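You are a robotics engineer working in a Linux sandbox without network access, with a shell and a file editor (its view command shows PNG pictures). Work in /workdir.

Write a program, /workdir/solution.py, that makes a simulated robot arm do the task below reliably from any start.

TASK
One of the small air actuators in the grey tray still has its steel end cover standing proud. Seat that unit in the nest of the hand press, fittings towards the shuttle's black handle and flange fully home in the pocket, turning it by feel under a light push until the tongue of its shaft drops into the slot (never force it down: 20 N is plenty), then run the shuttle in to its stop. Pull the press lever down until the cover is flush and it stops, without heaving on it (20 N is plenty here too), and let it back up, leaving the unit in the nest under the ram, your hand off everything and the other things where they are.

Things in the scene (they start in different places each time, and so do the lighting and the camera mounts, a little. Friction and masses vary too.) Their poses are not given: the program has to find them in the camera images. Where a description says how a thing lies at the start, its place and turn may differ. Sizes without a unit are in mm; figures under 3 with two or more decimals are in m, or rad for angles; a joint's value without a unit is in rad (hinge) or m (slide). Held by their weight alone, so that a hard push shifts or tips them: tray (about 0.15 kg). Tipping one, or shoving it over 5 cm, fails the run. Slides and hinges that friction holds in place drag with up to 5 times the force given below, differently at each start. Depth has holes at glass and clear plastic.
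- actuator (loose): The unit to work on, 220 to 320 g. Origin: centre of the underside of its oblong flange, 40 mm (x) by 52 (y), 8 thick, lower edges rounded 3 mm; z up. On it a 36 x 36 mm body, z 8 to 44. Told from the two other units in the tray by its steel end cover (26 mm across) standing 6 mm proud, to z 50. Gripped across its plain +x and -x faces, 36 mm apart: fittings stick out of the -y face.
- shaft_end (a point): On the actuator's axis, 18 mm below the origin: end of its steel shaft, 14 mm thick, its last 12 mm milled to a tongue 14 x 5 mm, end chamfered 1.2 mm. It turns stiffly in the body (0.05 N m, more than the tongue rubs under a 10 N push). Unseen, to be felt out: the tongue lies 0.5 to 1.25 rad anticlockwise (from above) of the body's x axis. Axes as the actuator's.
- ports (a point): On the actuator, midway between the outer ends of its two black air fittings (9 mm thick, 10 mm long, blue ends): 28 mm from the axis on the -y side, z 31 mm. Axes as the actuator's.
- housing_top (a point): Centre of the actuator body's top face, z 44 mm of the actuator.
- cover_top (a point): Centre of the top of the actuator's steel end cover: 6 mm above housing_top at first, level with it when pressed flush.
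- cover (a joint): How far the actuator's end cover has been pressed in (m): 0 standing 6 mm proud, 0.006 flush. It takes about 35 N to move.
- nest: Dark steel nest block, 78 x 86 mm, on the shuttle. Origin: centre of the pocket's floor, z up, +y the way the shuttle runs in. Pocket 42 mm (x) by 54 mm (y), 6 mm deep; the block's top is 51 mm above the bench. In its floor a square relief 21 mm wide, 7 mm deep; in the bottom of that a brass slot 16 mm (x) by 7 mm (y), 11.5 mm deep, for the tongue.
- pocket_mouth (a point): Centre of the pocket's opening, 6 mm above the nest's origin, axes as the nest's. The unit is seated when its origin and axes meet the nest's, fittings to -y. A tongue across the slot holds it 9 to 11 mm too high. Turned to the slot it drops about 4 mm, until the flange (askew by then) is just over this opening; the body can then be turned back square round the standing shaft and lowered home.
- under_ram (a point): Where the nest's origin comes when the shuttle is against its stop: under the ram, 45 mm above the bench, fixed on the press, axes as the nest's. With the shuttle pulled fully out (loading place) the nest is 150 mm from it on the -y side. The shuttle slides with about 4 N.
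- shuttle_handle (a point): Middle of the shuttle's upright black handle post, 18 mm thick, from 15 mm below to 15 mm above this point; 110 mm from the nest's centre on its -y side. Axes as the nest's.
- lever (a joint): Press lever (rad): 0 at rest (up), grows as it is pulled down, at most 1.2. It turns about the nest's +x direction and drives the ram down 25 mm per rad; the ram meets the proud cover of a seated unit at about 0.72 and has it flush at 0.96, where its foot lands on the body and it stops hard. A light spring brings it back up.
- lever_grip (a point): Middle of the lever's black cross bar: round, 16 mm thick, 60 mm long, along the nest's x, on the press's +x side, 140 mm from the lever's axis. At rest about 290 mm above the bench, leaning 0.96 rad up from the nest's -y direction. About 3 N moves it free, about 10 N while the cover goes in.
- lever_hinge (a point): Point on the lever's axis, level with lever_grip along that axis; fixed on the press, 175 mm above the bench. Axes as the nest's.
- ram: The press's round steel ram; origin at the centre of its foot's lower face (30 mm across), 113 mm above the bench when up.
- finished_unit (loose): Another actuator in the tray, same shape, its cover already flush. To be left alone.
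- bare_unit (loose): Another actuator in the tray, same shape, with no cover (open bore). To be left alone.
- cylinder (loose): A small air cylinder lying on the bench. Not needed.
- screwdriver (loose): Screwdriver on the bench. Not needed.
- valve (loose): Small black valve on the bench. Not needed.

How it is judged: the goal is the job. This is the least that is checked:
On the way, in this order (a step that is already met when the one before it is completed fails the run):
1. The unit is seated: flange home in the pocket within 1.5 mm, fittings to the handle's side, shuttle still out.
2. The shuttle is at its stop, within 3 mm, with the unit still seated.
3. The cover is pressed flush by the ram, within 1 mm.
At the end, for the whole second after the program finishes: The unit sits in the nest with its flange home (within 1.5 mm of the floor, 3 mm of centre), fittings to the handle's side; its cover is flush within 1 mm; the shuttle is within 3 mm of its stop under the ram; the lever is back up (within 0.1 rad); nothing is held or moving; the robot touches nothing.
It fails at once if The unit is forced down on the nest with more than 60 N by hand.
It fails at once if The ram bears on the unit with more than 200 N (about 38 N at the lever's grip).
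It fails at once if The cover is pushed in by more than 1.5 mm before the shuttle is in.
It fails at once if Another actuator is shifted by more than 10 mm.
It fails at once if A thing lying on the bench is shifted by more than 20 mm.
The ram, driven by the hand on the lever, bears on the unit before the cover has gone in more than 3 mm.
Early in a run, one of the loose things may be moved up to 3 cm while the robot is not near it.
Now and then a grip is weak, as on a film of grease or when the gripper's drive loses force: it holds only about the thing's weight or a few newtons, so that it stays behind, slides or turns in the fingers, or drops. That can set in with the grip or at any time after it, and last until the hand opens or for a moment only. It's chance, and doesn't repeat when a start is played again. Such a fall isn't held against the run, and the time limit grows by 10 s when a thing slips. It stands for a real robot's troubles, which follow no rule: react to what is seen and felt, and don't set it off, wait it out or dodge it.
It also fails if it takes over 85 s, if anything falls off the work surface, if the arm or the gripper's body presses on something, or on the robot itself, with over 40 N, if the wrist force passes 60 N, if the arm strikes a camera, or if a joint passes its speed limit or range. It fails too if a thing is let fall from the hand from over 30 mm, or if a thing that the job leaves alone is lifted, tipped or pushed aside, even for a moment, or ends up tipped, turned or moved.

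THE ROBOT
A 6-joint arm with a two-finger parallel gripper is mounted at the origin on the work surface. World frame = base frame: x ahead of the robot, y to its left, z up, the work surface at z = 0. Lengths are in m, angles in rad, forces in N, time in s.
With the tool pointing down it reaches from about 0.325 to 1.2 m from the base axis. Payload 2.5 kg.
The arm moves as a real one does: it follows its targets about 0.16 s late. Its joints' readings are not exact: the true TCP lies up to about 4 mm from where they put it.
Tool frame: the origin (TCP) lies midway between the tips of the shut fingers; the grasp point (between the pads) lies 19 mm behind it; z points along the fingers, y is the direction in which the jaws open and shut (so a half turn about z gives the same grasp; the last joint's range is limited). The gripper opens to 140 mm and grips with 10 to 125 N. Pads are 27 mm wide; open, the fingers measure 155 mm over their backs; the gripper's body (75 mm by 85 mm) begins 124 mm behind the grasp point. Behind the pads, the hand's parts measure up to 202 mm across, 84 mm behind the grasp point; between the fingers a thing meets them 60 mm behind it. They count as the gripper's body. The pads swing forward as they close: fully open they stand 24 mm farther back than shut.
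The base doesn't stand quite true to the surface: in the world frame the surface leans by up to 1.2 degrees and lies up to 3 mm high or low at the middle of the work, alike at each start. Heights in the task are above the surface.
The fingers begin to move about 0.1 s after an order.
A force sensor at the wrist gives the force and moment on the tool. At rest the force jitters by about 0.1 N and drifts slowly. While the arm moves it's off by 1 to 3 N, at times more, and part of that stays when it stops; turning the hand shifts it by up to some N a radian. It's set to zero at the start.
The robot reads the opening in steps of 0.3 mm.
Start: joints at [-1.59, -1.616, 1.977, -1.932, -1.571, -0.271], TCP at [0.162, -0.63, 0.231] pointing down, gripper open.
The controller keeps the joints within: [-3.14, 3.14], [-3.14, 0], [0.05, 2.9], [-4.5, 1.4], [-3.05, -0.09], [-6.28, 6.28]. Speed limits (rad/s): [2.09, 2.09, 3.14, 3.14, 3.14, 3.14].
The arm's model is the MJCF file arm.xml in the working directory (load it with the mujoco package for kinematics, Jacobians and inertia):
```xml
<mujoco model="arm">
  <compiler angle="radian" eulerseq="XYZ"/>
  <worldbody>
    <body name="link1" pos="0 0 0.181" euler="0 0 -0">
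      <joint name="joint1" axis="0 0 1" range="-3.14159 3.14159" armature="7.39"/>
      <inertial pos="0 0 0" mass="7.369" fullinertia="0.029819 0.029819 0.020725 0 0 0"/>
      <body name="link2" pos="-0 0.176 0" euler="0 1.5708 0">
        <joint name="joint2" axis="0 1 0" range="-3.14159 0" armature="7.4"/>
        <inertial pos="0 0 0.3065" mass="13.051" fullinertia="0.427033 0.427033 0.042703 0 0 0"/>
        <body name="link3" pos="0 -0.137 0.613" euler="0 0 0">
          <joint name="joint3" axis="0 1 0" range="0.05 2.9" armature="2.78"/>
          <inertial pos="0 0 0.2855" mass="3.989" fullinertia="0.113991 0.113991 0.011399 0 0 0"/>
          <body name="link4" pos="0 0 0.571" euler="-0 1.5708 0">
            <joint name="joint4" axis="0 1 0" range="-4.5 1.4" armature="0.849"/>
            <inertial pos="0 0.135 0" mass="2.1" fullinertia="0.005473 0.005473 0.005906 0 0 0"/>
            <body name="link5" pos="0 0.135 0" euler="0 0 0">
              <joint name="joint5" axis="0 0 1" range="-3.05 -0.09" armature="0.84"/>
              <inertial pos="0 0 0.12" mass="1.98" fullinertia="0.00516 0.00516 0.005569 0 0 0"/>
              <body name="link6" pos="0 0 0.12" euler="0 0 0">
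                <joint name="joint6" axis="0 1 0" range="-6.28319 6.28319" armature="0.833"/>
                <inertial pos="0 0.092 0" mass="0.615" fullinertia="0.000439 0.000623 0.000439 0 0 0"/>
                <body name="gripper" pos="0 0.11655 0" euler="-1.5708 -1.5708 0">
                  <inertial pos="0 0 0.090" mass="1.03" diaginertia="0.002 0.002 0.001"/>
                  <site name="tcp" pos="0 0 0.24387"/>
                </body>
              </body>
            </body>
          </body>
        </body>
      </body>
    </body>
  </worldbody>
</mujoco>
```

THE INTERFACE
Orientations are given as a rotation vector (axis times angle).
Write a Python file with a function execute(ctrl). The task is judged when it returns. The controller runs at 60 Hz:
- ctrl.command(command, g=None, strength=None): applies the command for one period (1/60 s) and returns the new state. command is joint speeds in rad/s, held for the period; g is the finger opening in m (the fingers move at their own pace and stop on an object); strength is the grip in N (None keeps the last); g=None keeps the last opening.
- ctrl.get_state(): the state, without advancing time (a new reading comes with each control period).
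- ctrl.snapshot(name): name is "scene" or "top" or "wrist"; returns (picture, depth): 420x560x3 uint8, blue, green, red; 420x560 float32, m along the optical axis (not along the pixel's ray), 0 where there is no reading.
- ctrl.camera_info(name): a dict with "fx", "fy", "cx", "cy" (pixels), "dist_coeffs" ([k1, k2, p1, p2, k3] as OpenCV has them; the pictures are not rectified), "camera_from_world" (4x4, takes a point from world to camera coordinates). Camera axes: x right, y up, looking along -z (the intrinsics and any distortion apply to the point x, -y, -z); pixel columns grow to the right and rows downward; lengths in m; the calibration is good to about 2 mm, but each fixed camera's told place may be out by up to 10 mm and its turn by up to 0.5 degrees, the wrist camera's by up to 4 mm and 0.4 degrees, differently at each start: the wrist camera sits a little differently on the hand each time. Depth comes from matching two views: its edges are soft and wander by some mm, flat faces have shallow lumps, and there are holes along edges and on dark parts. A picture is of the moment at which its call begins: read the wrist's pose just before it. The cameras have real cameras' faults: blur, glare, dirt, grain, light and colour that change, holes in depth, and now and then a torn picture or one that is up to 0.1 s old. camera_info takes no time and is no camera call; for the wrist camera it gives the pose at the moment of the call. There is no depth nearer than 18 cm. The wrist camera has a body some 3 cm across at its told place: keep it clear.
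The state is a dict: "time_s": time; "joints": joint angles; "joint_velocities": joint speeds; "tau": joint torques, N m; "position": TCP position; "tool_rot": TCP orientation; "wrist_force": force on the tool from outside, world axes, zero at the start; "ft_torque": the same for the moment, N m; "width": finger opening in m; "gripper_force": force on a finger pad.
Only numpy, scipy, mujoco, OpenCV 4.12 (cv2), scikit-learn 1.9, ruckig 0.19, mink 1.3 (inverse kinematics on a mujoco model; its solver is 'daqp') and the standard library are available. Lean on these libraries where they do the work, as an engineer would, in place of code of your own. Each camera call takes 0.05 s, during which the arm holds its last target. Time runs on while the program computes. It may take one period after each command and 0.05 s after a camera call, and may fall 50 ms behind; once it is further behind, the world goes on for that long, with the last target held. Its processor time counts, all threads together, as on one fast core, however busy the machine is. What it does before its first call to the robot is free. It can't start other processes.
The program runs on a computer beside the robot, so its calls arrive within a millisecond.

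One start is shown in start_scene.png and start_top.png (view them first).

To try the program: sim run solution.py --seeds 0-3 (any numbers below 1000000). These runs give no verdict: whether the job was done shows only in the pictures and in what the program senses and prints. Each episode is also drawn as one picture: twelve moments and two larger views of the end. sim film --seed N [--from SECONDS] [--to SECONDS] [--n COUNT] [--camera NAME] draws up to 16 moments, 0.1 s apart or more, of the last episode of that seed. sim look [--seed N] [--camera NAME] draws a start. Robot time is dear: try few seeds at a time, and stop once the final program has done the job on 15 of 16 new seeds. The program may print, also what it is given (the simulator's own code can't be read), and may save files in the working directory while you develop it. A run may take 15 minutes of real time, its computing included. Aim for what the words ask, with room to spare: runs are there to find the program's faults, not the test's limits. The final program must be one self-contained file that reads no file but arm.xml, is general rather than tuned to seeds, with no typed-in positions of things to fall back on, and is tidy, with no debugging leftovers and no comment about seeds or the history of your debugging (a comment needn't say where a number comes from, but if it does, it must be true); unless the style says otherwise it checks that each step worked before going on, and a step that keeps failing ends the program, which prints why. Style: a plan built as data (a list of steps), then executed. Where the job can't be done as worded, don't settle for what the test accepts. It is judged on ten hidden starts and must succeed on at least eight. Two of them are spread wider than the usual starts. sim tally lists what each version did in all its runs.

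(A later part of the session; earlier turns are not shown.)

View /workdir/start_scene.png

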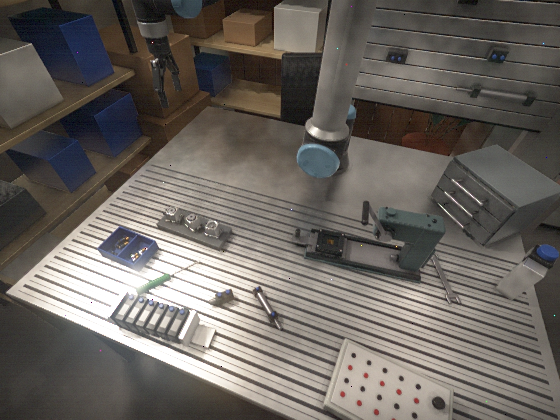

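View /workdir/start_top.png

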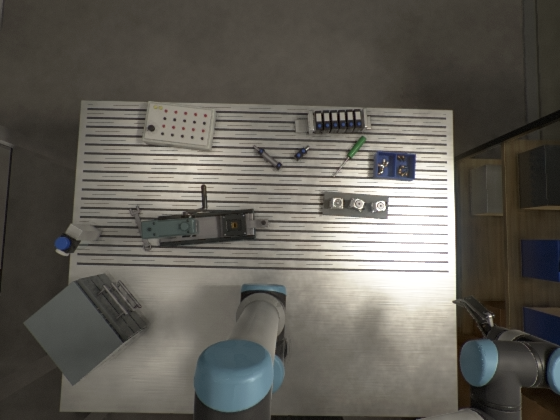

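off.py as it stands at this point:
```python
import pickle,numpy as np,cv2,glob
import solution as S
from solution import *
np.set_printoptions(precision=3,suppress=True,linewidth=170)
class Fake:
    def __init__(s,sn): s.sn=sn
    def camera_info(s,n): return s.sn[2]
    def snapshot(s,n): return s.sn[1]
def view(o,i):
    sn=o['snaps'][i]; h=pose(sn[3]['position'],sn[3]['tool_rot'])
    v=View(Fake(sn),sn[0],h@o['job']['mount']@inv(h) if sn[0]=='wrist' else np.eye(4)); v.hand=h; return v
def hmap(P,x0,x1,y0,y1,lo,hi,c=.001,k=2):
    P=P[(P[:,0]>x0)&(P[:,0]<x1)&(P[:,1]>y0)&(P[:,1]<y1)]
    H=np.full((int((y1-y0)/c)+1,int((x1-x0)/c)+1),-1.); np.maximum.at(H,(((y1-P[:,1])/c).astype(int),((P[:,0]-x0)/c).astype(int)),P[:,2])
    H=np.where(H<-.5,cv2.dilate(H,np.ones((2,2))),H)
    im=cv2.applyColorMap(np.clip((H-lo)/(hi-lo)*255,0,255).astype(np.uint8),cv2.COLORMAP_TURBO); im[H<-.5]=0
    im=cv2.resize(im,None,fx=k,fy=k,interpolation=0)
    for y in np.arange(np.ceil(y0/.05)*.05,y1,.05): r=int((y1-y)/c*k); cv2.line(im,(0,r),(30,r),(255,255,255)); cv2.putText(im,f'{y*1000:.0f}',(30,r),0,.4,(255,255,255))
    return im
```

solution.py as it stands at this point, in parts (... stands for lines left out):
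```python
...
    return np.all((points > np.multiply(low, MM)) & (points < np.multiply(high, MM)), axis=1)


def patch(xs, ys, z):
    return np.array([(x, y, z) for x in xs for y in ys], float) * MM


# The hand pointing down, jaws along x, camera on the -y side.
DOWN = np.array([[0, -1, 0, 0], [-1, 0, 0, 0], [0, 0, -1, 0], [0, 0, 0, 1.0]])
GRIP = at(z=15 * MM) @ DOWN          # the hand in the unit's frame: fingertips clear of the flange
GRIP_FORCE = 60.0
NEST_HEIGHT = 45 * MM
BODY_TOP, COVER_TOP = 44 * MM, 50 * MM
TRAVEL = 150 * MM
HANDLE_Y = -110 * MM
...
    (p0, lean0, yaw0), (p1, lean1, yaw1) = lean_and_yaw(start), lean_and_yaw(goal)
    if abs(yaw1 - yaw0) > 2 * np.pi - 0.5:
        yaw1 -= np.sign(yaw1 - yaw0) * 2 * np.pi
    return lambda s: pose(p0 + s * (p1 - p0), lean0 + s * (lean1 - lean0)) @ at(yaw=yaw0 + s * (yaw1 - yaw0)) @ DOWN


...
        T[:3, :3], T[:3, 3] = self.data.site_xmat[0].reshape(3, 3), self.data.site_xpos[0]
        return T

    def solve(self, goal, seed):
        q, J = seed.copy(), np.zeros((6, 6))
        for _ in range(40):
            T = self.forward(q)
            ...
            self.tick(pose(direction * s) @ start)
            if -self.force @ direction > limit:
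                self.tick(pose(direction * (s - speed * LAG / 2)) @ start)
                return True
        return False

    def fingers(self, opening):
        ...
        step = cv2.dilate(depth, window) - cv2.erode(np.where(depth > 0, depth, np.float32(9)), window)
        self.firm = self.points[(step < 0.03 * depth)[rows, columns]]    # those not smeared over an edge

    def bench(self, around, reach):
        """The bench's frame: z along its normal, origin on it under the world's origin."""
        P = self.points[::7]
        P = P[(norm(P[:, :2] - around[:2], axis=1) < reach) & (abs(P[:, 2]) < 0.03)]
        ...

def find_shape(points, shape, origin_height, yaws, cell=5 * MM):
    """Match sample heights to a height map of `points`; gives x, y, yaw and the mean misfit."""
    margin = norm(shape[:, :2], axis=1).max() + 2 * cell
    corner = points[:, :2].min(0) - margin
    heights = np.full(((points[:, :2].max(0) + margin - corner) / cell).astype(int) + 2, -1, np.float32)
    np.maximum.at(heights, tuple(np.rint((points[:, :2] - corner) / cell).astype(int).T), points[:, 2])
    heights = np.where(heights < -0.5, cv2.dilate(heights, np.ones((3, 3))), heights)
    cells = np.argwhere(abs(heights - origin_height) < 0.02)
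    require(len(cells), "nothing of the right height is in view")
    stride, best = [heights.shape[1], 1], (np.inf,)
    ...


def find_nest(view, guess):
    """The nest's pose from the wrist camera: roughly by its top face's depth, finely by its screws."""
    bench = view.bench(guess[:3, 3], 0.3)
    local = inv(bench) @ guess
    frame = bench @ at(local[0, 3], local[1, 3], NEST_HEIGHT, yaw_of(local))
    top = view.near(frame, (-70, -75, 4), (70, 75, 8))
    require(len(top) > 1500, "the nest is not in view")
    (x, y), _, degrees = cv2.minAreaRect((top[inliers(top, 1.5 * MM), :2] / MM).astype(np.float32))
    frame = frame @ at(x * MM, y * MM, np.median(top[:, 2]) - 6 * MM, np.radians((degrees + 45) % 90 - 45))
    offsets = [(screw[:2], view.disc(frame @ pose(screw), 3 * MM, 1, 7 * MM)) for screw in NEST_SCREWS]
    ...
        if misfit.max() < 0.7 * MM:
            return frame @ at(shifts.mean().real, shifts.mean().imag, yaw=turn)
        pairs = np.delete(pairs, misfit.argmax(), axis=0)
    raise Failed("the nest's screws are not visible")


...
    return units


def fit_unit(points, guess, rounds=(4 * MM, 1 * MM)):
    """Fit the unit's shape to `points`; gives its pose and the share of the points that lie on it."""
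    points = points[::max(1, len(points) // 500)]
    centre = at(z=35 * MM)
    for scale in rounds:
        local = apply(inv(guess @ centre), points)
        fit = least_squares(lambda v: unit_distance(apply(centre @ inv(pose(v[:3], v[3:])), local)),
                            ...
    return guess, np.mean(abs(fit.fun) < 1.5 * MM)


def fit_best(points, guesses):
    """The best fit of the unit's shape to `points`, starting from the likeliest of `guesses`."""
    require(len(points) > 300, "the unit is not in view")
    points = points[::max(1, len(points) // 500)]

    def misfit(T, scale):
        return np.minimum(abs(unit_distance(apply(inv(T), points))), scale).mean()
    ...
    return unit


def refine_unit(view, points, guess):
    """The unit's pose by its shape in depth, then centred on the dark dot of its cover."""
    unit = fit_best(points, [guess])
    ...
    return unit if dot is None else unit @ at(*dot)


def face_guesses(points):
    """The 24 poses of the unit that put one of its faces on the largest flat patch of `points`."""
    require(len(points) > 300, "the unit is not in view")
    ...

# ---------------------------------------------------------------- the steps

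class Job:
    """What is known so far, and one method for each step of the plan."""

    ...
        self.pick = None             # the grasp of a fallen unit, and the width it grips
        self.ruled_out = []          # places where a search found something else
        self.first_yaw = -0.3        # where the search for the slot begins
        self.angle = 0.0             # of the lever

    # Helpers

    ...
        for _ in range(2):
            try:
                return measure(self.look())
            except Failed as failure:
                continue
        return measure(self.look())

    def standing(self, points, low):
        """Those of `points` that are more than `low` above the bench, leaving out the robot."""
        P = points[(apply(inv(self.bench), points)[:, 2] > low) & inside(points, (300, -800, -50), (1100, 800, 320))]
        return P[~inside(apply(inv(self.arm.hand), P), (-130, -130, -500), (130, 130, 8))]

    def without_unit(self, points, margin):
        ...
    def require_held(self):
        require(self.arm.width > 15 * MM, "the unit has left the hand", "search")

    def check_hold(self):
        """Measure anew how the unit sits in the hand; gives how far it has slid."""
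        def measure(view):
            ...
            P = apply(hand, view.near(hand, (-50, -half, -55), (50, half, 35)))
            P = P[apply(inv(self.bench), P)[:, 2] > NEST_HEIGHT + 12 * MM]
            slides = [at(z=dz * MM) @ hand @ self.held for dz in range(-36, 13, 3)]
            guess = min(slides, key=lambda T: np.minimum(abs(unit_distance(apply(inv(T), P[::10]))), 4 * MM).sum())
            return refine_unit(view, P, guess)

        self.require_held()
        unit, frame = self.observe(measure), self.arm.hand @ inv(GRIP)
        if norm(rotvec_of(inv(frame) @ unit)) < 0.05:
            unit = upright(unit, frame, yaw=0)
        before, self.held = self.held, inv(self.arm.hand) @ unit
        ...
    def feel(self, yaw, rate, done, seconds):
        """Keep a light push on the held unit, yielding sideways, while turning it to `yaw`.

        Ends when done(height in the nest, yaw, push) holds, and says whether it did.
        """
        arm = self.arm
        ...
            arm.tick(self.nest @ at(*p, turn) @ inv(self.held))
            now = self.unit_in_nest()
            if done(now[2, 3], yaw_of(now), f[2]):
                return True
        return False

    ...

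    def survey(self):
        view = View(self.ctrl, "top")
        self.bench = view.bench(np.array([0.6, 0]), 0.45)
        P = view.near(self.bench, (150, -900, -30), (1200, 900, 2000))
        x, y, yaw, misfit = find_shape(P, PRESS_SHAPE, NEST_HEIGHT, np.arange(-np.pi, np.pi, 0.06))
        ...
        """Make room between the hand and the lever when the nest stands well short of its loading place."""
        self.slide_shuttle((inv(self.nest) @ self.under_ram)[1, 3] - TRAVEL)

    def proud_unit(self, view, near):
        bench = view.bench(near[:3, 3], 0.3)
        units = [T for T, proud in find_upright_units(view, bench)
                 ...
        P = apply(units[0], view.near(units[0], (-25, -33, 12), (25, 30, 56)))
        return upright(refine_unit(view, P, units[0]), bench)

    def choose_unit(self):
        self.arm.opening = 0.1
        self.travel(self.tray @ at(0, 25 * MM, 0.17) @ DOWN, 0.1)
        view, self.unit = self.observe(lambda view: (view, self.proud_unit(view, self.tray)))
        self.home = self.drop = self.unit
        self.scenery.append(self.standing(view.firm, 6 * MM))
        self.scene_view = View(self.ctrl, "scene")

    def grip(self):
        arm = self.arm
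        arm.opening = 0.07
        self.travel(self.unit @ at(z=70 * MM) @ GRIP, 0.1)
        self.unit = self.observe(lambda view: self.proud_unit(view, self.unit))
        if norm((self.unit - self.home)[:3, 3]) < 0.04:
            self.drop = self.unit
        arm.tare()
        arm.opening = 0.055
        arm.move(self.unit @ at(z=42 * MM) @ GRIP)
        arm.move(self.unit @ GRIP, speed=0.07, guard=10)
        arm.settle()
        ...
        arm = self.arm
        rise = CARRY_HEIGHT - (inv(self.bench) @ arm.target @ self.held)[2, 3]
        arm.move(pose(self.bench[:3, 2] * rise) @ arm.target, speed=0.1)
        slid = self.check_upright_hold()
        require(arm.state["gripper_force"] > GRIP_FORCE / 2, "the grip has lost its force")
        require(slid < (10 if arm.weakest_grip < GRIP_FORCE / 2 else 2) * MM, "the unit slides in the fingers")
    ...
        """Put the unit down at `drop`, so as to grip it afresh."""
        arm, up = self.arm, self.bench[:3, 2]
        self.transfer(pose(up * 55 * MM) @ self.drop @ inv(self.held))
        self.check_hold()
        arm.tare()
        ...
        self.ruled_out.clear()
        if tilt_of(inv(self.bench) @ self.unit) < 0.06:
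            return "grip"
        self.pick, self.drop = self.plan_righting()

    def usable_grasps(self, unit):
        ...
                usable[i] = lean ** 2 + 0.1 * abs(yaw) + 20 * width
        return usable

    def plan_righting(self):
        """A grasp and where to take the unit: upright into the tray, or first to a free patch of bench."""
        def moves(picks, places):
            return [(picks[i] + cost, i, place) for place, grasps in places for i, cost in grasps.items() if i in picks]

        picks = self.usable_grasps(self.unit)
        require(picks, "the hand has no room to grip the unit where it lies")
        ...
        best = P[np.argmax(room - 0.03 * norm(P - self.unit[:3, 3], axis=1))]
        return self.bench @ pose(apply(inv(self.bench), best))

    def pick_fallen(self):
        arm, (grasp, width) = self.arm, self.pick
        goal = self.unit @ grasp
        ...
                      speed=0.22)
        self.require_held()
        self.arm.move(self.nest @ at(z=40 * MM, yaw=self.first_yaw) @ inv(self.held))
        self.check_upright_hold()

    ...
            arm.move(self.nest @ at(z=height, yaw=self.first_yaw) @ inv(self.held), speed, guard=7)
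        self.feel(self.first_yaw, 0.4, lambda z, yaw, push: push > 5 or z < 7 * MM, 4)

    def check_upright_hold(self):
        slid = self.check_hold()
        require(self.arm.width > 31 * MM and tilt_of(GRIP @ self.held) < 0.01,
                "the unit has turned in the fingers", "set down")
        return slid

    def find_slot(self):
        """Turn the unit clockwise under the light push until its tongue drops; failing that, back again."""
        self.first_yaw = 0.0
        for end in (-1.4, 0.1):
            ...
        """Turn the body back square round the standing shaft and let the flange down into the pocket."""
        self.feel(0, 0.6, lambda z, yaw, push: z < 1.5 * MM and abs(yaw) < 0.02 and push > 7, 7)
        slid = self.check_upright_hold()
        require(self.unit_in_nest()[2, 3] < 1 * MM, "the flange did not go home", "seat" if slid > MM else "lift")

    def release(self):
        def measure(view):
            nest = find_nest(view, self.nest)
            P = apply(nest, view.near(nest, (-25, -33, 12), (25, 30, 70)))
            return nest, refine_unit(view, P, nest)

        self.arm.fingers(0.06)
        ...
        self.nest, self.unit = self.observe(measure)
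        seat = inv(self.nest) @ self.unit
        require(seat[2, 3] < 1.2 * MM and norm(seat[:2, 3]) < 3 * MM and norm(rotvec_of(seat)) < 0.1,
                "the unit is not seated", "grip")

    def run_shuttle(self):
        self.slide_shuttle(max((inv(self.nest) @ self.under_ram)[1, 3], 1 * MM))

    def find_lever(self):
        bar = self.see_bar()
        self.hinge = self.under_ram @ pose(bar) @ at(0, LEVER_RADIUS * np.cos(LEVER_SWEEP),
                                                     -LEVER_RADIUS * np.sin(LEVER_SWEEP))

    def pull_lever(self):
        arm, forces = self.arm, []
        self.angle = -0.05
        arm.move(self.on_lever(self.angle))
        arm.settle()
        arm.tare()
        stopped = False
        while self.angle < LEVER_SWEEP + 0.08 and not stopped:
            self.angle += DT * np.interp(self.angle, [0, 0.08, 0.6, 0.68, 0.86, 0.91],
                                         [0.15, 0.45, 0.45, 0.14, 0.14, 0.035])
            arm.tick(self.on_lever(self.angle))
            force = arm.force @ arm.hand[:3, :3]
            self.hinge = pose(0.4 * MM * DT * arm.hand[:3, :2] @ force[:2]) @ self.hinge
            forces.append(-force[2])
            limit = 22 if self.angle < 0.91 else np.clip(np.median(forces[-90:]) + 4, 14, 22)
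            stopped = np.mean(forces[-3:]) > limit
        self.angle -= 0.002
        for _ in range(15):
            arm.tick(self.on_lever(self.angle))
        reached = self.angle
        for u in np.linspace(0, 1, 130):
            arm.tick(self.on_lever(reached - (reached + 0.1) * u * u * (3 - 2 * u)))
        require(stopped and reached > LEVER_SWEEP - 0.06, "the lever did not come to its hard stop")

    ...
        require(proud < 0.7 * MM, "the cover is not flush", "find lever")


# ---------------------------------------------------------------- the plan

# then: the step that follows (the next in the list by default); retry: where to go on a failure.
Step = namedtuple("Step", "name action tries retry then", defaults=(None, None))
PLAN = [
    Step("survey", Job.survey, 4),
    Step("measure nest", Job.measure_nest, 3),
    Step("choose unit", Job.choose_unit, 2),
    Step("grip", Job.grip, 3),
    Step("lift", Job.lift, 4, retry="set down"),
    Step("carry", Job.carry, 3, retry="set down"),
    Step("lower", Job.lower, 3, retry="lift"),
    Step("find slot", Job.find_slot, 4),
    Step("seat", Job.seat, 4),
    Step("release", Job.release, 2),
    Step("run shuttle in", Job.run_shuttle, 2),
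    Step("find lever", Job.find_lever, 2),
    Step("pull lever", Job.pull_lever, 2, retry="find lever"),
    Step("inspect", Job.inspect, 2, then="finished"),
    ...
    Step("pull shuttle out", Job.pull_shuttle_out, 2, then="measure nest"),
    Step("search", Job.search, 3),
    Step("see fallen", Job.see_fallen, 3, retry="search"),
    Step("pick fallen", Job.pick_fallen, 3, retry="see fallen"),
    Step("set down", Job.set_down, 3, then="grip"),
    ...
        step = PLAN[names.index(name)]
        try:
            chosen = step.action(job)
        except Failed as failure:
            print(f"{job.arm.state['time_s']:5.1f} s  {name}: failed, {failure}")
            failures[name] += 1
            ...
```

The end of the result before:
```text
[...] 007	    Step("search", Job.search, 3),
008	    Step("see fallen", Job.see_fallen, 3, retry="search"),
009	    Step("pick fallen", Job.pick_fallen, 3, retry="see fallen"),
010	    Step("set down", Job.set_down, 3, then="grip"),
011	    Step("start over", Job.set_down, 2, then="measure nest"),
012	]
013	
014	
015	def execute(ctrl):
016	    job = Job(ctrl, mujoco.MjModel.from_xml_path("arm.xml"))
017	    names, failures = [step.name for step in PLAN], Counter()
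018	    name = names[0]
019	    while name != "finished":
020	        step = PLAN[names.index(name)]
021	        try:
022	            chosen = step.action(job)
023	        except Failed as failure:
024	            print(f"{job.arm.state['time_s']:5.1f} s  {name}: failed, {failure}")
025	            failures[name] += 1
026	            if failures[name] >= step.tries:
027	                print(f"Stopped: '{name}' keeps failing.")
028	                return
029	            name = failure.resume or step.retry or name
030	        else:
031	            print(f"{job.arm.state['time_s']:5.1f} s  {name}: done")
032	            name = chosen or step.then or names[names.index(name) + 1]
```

```bash
cd /workdir; python -c "
from off import *
import os
for f in sorted(glob.glob('d/r*.pk'),key=os.path.getmtime):
    try: o=pickle.load(open(f,'rb'))
    except Exception: continue
    ii=[i for i,s in enumerate(o['snaps']) if s[0]=='wrist']
    for i in ii[:2]+ii[-1:]:
        v=view(o,i)
        try: N=find_nest(v,o['job']['nest'])
        except Failed: continue
        top=v.near(N,(-70,-75,4),(70,75,8)); (x,y),sz,dg=cv2.minAreaRect((top[inliers(top,.0015),:2]/MM).astype(np.float32))
        sc=[]
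        for s in NEST_SCREWS:
            n=21; r=np.hypot(*np.mgrid[-n:n+1,-n:n+1])*.0002; sc.append(cv2.matchTemplate(v.face_on(N@pose(s),.0052,.0002),np.tanh((.003-r)/.0004).astype(np.float32),cv2.TM_CCOEFF_NORMED).max())
        print(f,i,np.round([x,y,*sorted(sz),(dg+45)%90-45],1),np.round(sc,2))
"
```

```text
d/r2047.pk 2 [ 0.3 -0.2 78.7 87.  -0.2] [0.95 0.95 0.96 0.97]
d/r2047.pk 3 [ 0.4 -0.4 78.  88.  -0.4] [0.93 0.92 0.94 0.98]
d/r2060.pk 2 [-0.  -0.2 78.6 87.8 -0. ] [0.92 0.94 0.89 0.9 ]
d/r2060.pk 3 [-0.2 -0.1 78.5 87.8  0.4] [0.96 0.92 0.93 0.95]
d/r2060.pk 15 [ 0.3 -0.7 77.4 88.3  0.4] [ 0.95  0.87  0.92 -0.02]
d/r2321.pk 2 [ 0.1 -0.  79.  86.7  0.2] [0.97 0.96 0.96 0.97]
d/r2321.pk 3 [-0.  -0.4 78.4 86.6 -0.2] [0.96 0.96 0.95 0.96]
d/r6493.pk 1 [ 0.1 -0.3 79.2 86.6 -0. ] [0.97 0.98 0.97 0.98]
d/r6493.pk 2 [ 0.3 -0.1 78.  87.4 -0.2] [0.95 0.96 0.96 0.95]
d/r6493.pk 10 [-0.1 -0.2 78.1 86.4  0.1] [0.94 0.95 0.94 0.95]
d/r6524.pk 1 [ 0.1 -0.  78.8 86.6 -0.2] [0.94 0.97 0.96 0.95]
d/r6524.pk 2 [ 0.4 -0.  77.8 86.6 -0.6] [0.94 0.96 0.94 0.97]
d/r6524.pk 10 [ 0.2  0.  77.6 86.7 -0. ] [0.96 0.96 0.96 0.97]
d/r7411.pk 1 [-0.1 -0.2 79.2 86.5 -0. ] [0.92 0.93 0.94 0.97]
d/r7411.pk 2 [-0.  -0.6 78.2 86.8  0.1] [0.92 0.94 0.9  0.93]
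d/r7411.pk 15 [ 0.  -0.5 78.4 86.5 -0.5] [0.93 0.95 0.9  0.93]
d/r7445.pk 1 [ 0.1  0.1 78.5 86.4 -0.1] [0.95 0.96 0.94 0.95]
d/r7445.pk 2 [-0.2 -0.  77.9 86.4 -0. ] [0.94 0.89 0.95 0.94]
d/r7445.pk 15 [-0.2  0.2 78.  86.3 -0. ] [0.95 0.94 0.95 0.96]
d/r9127.pk 16 [ 0.1 -0.7 78.2 89.  -0. ] [0.92 0.88 0.96 0.91]
d/r9671.pk 1 [ 0.1 -0.1 78.8 86.9 -0.2] [0.95 0.91 0.93 0.94]
d/r9671.pk 2 [-0.1 -0.1 78.4 87.6  0.1] [0.96 0.95 0.95 0.93]
d/r9671.pk 10 [ 0.1 -0.  78.1 87.4 -0.2] [0.88 0.94 0.91 0.92]
d/r10154.pk 1 [ 0.1  0.2 78.9 87.2 -0.1] [0.95 0.95 0.95 0.97]
d/r10154.pk 2 [ 0.1 -0.  78.2 87.3 -0.5] [0.96 0.94 0.93 0.97]
d/r10154.pk 16 [-0.1 -0.1 78.1 86.5  0.2] [0.96 0.97 0.93 0.97]
```

```bash
cd /workdir; python - <<'E'
exec(open('ed.py').read())
import re
# --- perception
rep('''    heights = np.where(heights < -0.5, cv2.dilate(heights, np.ones((3, 3))), heights)
''','''    gap, nearest = ndimage.distance_transform_edt(heights < -0.5, return_indices=True)
    heights = np.where(gap <= 3, heights[tuple(nearest)], heights)
''')
rep("+ 2 * cell\n","+ 5 * cell\n")
rep('''    (x, y), _, degrees = cv2.minAreaRect((top[inliers(top, 1.5''','''    (x, y), size, degrees = cv2.minAreaRect((top[inliers(top, 1.5''')
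rep('''    raise Failed("the nest's screws are not visible")''','''    require(np.allclose(sorted(size), (78, 87), atol=2), "neither the nest's screws nor its outline are clear")
    return frame''')
rep('''roughly by its top face's depth, finely by its screws."""''','''by the outline of its top, refined by its screws if they show."""''')
rep('''def fit_unit(points, guess, rounds=(4 * MM, 1 * MM)):''','def fit_unit(points, guess):')
rep('''    points = points[::max(1, len(points) // 500)]
    centre = at(z=35 * MM)
    for scale in rounds:''','''    centre = at(z=35 * MM)
    for scale in (4 * MM, 1 * MM):''')
rep('''def face_guesses''','''def find_standing_unit(view, guess):
    """The pose of the unit that stands within a few mm of `guess`."""
    return refine_unit(view, apply(guess, view.near(guess, (-27, -35, 12), (27, 32, 70))), guess)


def face_guesses''')
rep('''    return lambda s: pose(p0 + s * (p1 - p0), lean0 + s * (lean1 - lean0)) @ at(yaw=yaw0 + s * (yaw1 - yaw0)) @ DOWN''',
'''    return lambda s: (pose(p0 + s * (p1 - p0), lean0 + s * (lean1 - lean0))
                      @ at(yaw=yaw0 + s * (yaw1 - yaw0)) @ DOWN)''')
rep('''def patch(xs, ys, z):
''','''def patch(xs, ys, z):
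    """A level grid of points, from figures in mm."""
''')
rep('''    def bench(self, around, reach):
        """The bench's frame: z along its normal, origin on it under the world's origin."""''','''    def bench(self, around, reach):
        """The bench's frame, fitted within `reach` of a point: z is its normal, the origin is at the robot."""''')
rep('view.bench(np.array([0.6, 0]), 0.45)','view.bench(*WORK_AREA)')
rep('''GRIP_FORCE = 60.0
''','''GRIP_FORCE = 60.0
WORK_AREA = (np.array([0.6, 0.0]), 0.45)   # middle and radius of the bench ahead of the robot
''')
# --- rebuild the Job class in sections
i=s.index('class Job:'); j=s.index('# ---------------------------------------------------------------- the plan')
body=s[i:j]; body=re.sub(r'    # (Helpers|Steps)\n\n','',body)
parts=re.split(r'(?m)^(?=    def )',body); head=parts[0]; M={re.match(r'    def (\w+)',p).group(1):p.rstrip()+'\n\n' for p in parts[1:]}
def m(n,a,b):
    assert a in M[n],(n,a); M[n]=M[n].replace(a,b)
def doc(n,t): 
    l=M[n].split('\n',1); M[n]=l[0]+f'\n        """{t}"""\n'+l[1]
m('__init__',"        self.angle = 0.0             # of the lever\n","")
m('observe',"            except Failed as failure:\n                continue","            except Failed:\n                continue")
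m('check_hold','''        if norm(rotvec_of(inv(frame) @ unit)) < 0.05:''','''        if tilt_of(inv(frame) @ unit) < 0.05 and abs(yaw_of(inv(frame) @ unit)) < 0.1:''')
m('check_hold','''            guess = min(slides, key=lambda T: np.minimum(abs(unit_distance(apply(inv(T), P[::10]))), 4 * MM).sum())
            return refine_unit(view, P, guess)''','''            require(len(P) > 300, "the unit is not to be seen in the hand")
            return refine_unit(view, P, min(slides, key=lambda T: unit_misfit(P[::10], T, 4 * MM)))''')
M['check_upright_hold']='''    def check_upright_hold(self):
        """As check_hold, but the unit must also sit square, gripped by its body."""
        slid = self.check_hold()
        require(self.arm.width > 31 * MM and norm(rotvec_of(GRIP @ self.held)) < 0.01,
                "the unit has turned in the fingers", "set down")
        return slid

'''
m('feel','''        Ends when done(height in the nest, yaw, push) holds, and says whether it did.''','''        Ends when done(height in the nest, yaw, push) holds, or after `seconds`.''')
m('feel',"                return True\n        return False","                return")
del M['proud_unit']
M['choose_unit']='''    def choose_unit(self):
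        """Look over the tray for the one unit whose cover stands proud."""
        def measure(view):
            bench = view.bench(self.tray[:3, 3], 0.3)
            units = [T for T, proud in find_upright_units(view, bench)
                     if 3.5 * MM < proud < 8.5 * MM and norm((T - self.tray)[:2, 3]) < 0.16]
            require(len(units) == 1, f"{len(units)} units with a proud cover are in view",
                    None if self.home is None else "search")
            return view, upright(find_standing_unit(view, units[0]), bench)

        self.arm.opening = 0.14
        self.travel(self.tray @ at(0, 25 * MM, 0.18) @ DOWN, 0.1)
        view, self.unit = self.observe(measure)
        self.home = self.unit
        self.scenery.append(self.standing(view.firm, 6 * MM))
        self.scene_view = View(self.ctrl, "scene")

'''
doc('grip',"Measure the standing unit from close by and grip it across its plain faces.")
m('grip','''        self.unit = self.observe(lambda view: self.proud_unit(view, self.unit))
        if norm((self.unit - self.home)[:3, 3]) < 0.04:
            self.drop = self.unit
''','''        self.unit = upright(self.observe(lambda view: find_standing_unit(view, self.unit)), self.bench)
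        self.drop = self.unit if norm((self.unit - self.home)[:3, 3]) < 0.02 else self.home
''')
m('seat','< 1 * MM, "the flange did not go home", "seat"','< 1.5 * MM, "the flange did not go home",\n                "seat"')
doc('release',"Let go, and see from above that the unit sits home in the nest.")
m('release','''            P = apply(nest, view.near(nest, (-25, -33, 12), (25, 30, 70)))
            return nest, refine_unit(view, P, nest)''','''            return nest, find_standing_unit(view, nest)''')
m('release','"the unit is not seated", "grip")','"the unit is not seated", "search")')
doc('survey',"Find the press and the tray, roughly, in the top camera's depth.")
doc('pick_fallen',"Grip the fallen unit as planned and lift it.")
doc('carry',"Take the unit over the nest.")
doc('run_shuttle',"Push the shuttle in until its stop is felt.")
doc('find_lever',"Place the lever's axis from where its bar rests.")
M['pull_lever']='''    def pull_lever(self):
        """Press the bar round its arc, slowly near the end, until the hard stop is felt; then let it up."""
        arm, angle, forces, stopped = self.arm, -0.05, [], False
        arm.move(self.on_lever(angle))
        arm.settle()
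        arm.tare()
        while angle < LEVER_SWEEP + 0.08 and not stopped:
            angle += DT * np.interp(angle, [0, 0.08, 0.6, 0.68, 0.86, 0.91], [0.15, 0.45, 0.45, 0.14, 0.14, 0.035])
            arm.tick(self.on_lever(angle))
            force = arm.force @ arm.hand[:3, :3]
            self.hinge = pose(0.4 * MM * DT * arm.hand[:3, :2] @ force[:2]) @ self.hinge   # yield sideways
            forces.append(-force[2])
            limit = 20 if angle < 0.91 else np.clip(np.median(forces[-90:]) + 4, 14, 20)
            stopped = np.mean(forces[-3:]) > limit
        angle -= 0.002
        for _ in range(15):
            arm.tick(self.on_lever(angle))
        for u in np.linspace(0, 1, 130):
            arm.tick(self.on_lever(angle - (angle + 0.1) * u * u * (3 - 2 * u)))
        require(stopped and angle > LEVER_SWEEP - 0.06, "the lever did not come to its hard stop")

'''
m('plan_righting','''            return [(picks[i] + cost, i, place) for place, grasps in places for i, cost in grasps.items() if i in picks]''','''            return [(picks[i] + cost, i, place)
                    for place, grasps in places for i, cost in grasps.items() if i in picks]''')
m('standing','''        P = points[(apply(inv(self.bench), points)[:, 2] > low) & inside(points, (300, -800, -50), (1100, 800, 320))]
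''','''        P = points[inside(points, (300, -800, -50), (1100, 800, 320))]
        P = P[apply(inv(self.bench), P)[:, 2] > low]
''')
order=[(None,'__init__'),('Looking and moving','look observe standing travel'),('Finding the press and the unit','survey measure_nest choose_unit'),
('Seating the unit','require_held check_hold check_upright_hold unit_in_nest feel grip lift carry lower find_slot seat release'),
('Working the press','slide_shuttle pull_shuttle_out run_shuttle see_bar on_lever find_lever pull_lever inspect'),
('Recovering a unit that has slipped or fallen','without_unit clear transfer usable_grasps free_patch plan_righting search see_fallen pick_fallen set_down')]
out=head
for t,ns in order:
    if t: out+=f'    # {t}\n\n'
    for n in ns.split(): out+=M.pop(n)
assert not M,M.keys()
s=s[:i]+out+'\n'+s[j:]
between('def fit_best','def refine_unit','''def unit_misfit(points, unit, cap):
    """The mean distance of `points` from the unit at this pose, none counting for more than `cap`."""
    return np.minimum(abs(unit_distance(apply(inv(unit), points))), cap).mean()


def fit_best(points, guesses):
    """The best fit of the unit's shape to `points`, starting from the likeliest of `guesses`."""
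    require(len(points) > 300, "the unit is not in view")
    points = points[::max(1, len(points) // 500)]
    fits = [fit_unit(points, T) for T in sorted(guesses, key=lambda T: unit_misfit(points, T, 5 * MM))[:5]]
    unit, share = min(fits, key=lambda fit: unit_misfit(points, fit[0], 3 * MM))
    require(share > 0.6, "what is in view does not have the unit's shape")
    return unit


''')
rep('Step("grip", Job.grip, 3)','Step("grip", Job.grip, 3, retry="choose unit")')
rep('Step("choose unit", Job.choose_unit, 2)','Step("choose unit", Job.choose_unit, 3)')
rep('Job.lift, 4','Job.lift, 5'); rep('Job.carry, 3','Job.carry, 4')
rep('''# then: the step that follows (the next in the list by default); retry: where to go on a failure.
''','''# tries: the failures that end the job. retry: the step to take after a failure (by default the same one).
# then: the step to take after success (by default the next one), unless the action returns a step's name.
''')
save()
E
awk 'length>118' solution.py; grep -n "DBG\|seed" solution.py
python -c "
from off import *
import os
for f in sorted(glob.glob('d/r*.pk')):
    try: o=pickle.load(open(f,'rb'))
    except Exception: continue
    import mujoco
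    class C(Fake):
        def get_state(s): return s.sn[3]
    j=Job(C(o['snaps'][0]),mujoco.MjModel.from_xml_path('arm.xml')); j.survey(); d=inv(o['job']['nest'])@j.nest; print(d[:2,3]*1000,round(yaw_of(d),2),(j.tray-o['job']['tray'])[:2,3]*1000)
"
sed -i 's/def solve(self, goal, seed)/def solve(self, goal, start)/; s/q, J = seed.copy()/q, J = start.copy()/' solution.py
time sim run solution.py --seeds 100-103
```

```text
202:    def solve(self, goal, seed):
203:        q, J = seed.copy(), np.zeros((6, 6))
[-3.393  0.596] 0.01 [0. 0.]
[13.297  0.445] 0.05 [0. 0.]
[ 2.707 -7.715] 0.04 [-0.  0.]
[-4.102 -2.906] -0.01 [ 0. -0.]
[-12.035  -6.009] 0.02 [-0. 10.]
[0.223 6.336] 0.01 [ 0. -0.]
[13.479  2.823] 0.03 [-0.  5.]
[-0.221  3.301] 0.01 [0. 0.]
[  -6.909 -136.435] -0.01 [0. 0.]
[-8.309 -2.974] -0.0 [-0.  5.]
seed 100: ran (51.23 s, 0.12 s of it while the program computed)
  peaks (forces smoothed over 0.04 s; joint_speed as a share of its limit): {'wrist_N': 17.36, 'joint_speed': 0.63}
  printed:
      0.0 s  survey: done
      6.2 s  measure nest: done
      8.1 s  choose unit: done
     11.0 s  grip: done
     12.5 s  lift: done
     15.6 s  carry: done
     17.8 s  lower: done
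     20.9 s  find slot: done
     25.3 s  seat: done
     26.7 s  release: done
     34.2 s  run shuttle in: done
     36.4 s  find lever: done
     46.7 s  pull lever: done
    The cover stands -0.6 mm proud, the flange -0.1 mm off the floor.
     49.9 s  inspect: done
seed 101: ran (47.53 s, 0.14 s of it while the program computed)
  peaks (forces smoothed over 0.04 s; joint_speed as a share of its limit): {'wrist_N': 16.2, 'joint_speed': 0.67}
  printed:
      0.0 s  survey: done
      4.9 s  measure nest: done
      6.5 s  choose unit: done
      9.3 s  grip: done
     10.8 s  lift: done
     13.2 s  carry: done
     15.3 s  lower: done
     17.8 s  find slot: done
     21.9 s  seat: done
     23.3 s  release: done
     30.6 s  run shuttle in: done
     32.9 s  find lever: done
     43.0 s  pull lever: done
    The cover stands -0.0 mm proud, the flange 0.1 mm off the floor.
     46.2 s  inspect: done
seed 102: ran (47.58 s, 0.14 s of it while the program computed)
  peaks (forces smoothed over 0.04 s; joint_speed as a share of its limit): {'wrist_N': 17.03, 'joint_speed': 0.64}
  printed:
      0.0 s  survey: done
      5.3 s  measure nest: done
      6.9 s  choose unit: done
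      9.8 s  grip: done
     11.4 s  lift: done
     14.0 s  carry: done
     16.4 s  lower: done
     18.7 s  find slot: done
     22.6 s  seat: done
     24.0 s  release: done
     31.5 s  run shuttle in: done
     33.8 s  find lever: done
     43.0 s  pull lever: done
    The cover stands -0.2 mm proud, the flange 0.0 mm off the floor.
     46.2 s  inspect: done
seed 103: ran (47.42 s, 0.13 s of it while the program computed)
  peaks (forces smoothed over 0.04 s; joint_speed as a share of its limit): {'wrist_N': 17.58, 'joint_speed': 0.67}
  printed:
      0.0 s  survey: done
      5.3 s  measure nest: done
      6.7 s  choose unit: done
      9.5 s  grip: done
     11.0 s  lift: done
     12.9 s  carry: done
     15.1 s  lower: done
     17.9 s  find slot: done
     22.0 s  seat: done
     23.4 s  release: done
     30.6 s  run shuttle in: done
     32.9 s  find lever: done
     42.9 s  pull lever: done
    The cover stands -0.3 mm proud, the flange 0.2 mm off the floor.
     46.1 s  inspect: done
seed 100 drawn, picture: /workdir/pics/film_31_100.png
seed 101 drawn, picture: /workdir/pics/film_31_101.png
seed 102 drawn, picture: /workdir/pics/film_31_102.png
seed 103 drawn, picture: /workdir/pics/film_31_103.png
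4 run

real	1m45.109s
user	0m0.024s
sys	0m0.012s
```

View /workdir/pics/film_31_100.png

```bash
cd /workdir; sim run solution.py --seeds 104-109 2>&1 | grep -v "drawn" | awk '/: done/ && !/inspect|search|fallen|set down|start over|pull shuttle/ {next} {print}'
```

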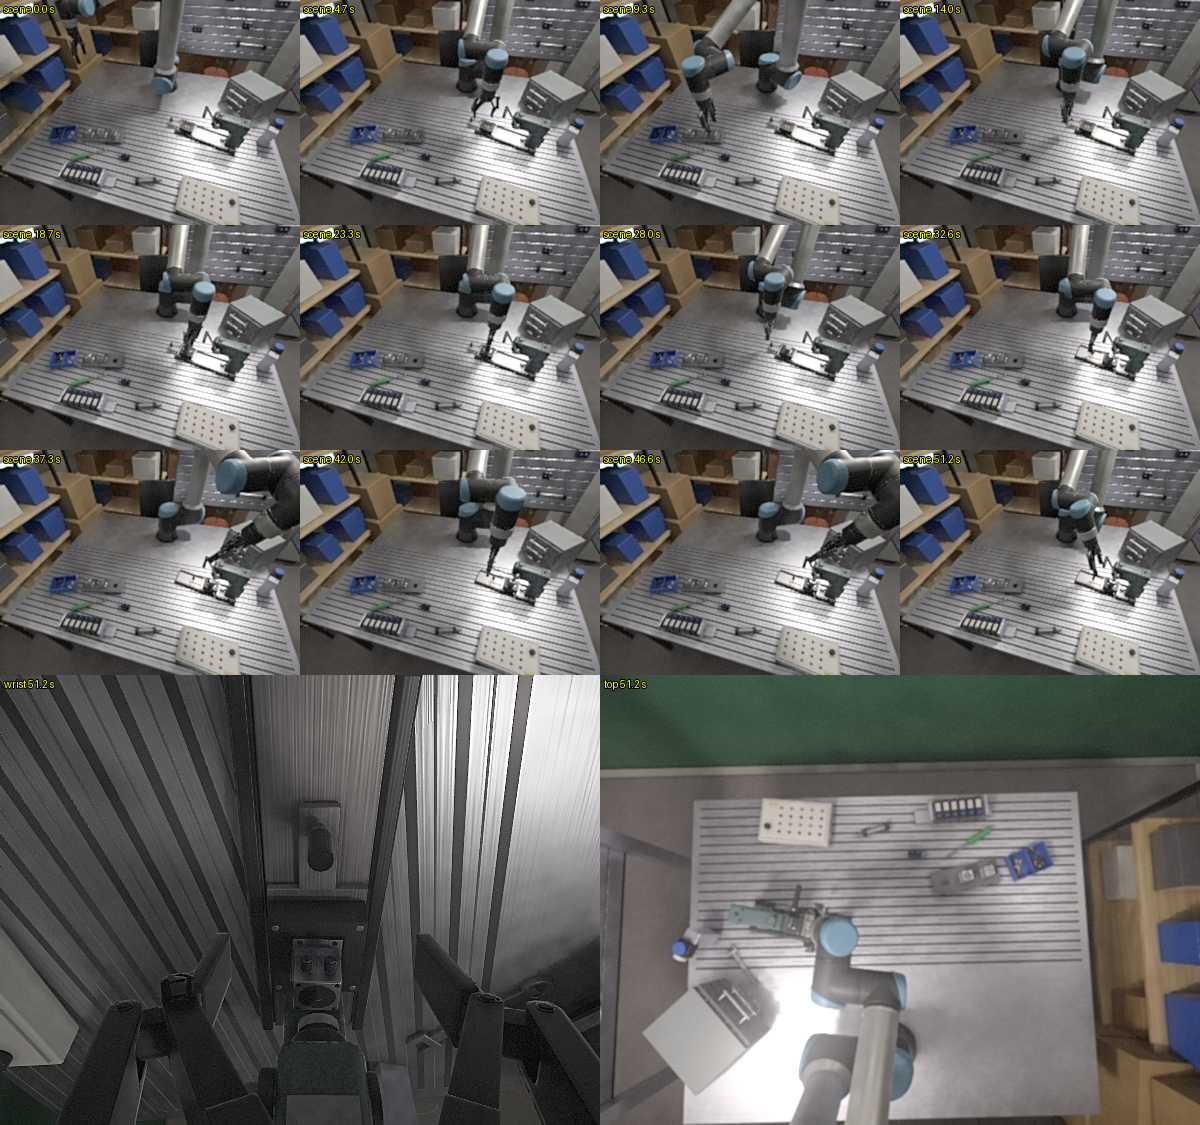

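```text
seed 104: ran (48.88 s, 0.14 s of it while the program computed)
  peaks (forces smoothed over 0.04 s; joint_speed as a share of its limit): {'wrist_N': 17.11, 'joint_speed': 0.65}
  printed:
    The cover stands -0.2 mm proud, the flange -0.0 mm off the floor.
     47.5 s  inspect: done
seed 105: ran (50.08 s, 0.14 s of it while the program computed)
  peaks (forces smoothed over 0.04 s; joint_speed as a share of its limit): {'wrist_N': 16.4, 'joint_speed': 0.64}
  printed:
    The cover stands 0.1 mm proud, the flange -0.2 mm off the floor.
     48.7 s  inspect: done
seed 106: ran (49.2 s, 0.15 s of it while the program computed)
  peaks (forces smoothed over 0.04 s; joint_speed as a share of its limit): {'wrist_N': 16.55, 'joint_speed': 0.66}
  printed:
    The cover stands -0.3 mm proud, the flange 0.0 mm off the floor.
     47.9 s  inspect: done
seed 107: ran (47.19 s, 0.12 s of it while the program computed)
  peaks (forces smoothed over 0.04 s; joint_speed as a share of its limit): {'wrist_N': 17.74, 'joint_speed': 0.64}
  printed:
    The cover stands -0.1 mm proud, the flange -0.1 mm off the floor.
     45.8 s  inspect: done
seed 108: ran (48.53 s, 0.11 s of it while the program computed)
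  peaks (forces smoothed over 0.04 s; joint_speed as a share of its limit): {'wrist_N': 16.93, 'joint_speed': 0.66}
  printed:
    The cover stands -0.4 mm proud, the flange -0.1 mm off the floor.
     47.2 s  inspect: done
seed 109: ran (48.44 s, 0.12 s of it while the program computed)
  peaks (forces smoothed over 0.04 s; joint_speed as a share of its limit): {'wrist_N': 16.89, 'joint_speed': 0.66}
  printed:
    The cover stands -0.2 mm proud, the flange -0.0 mm off the floor.
     47.1 s  inspect: done
6 run
```

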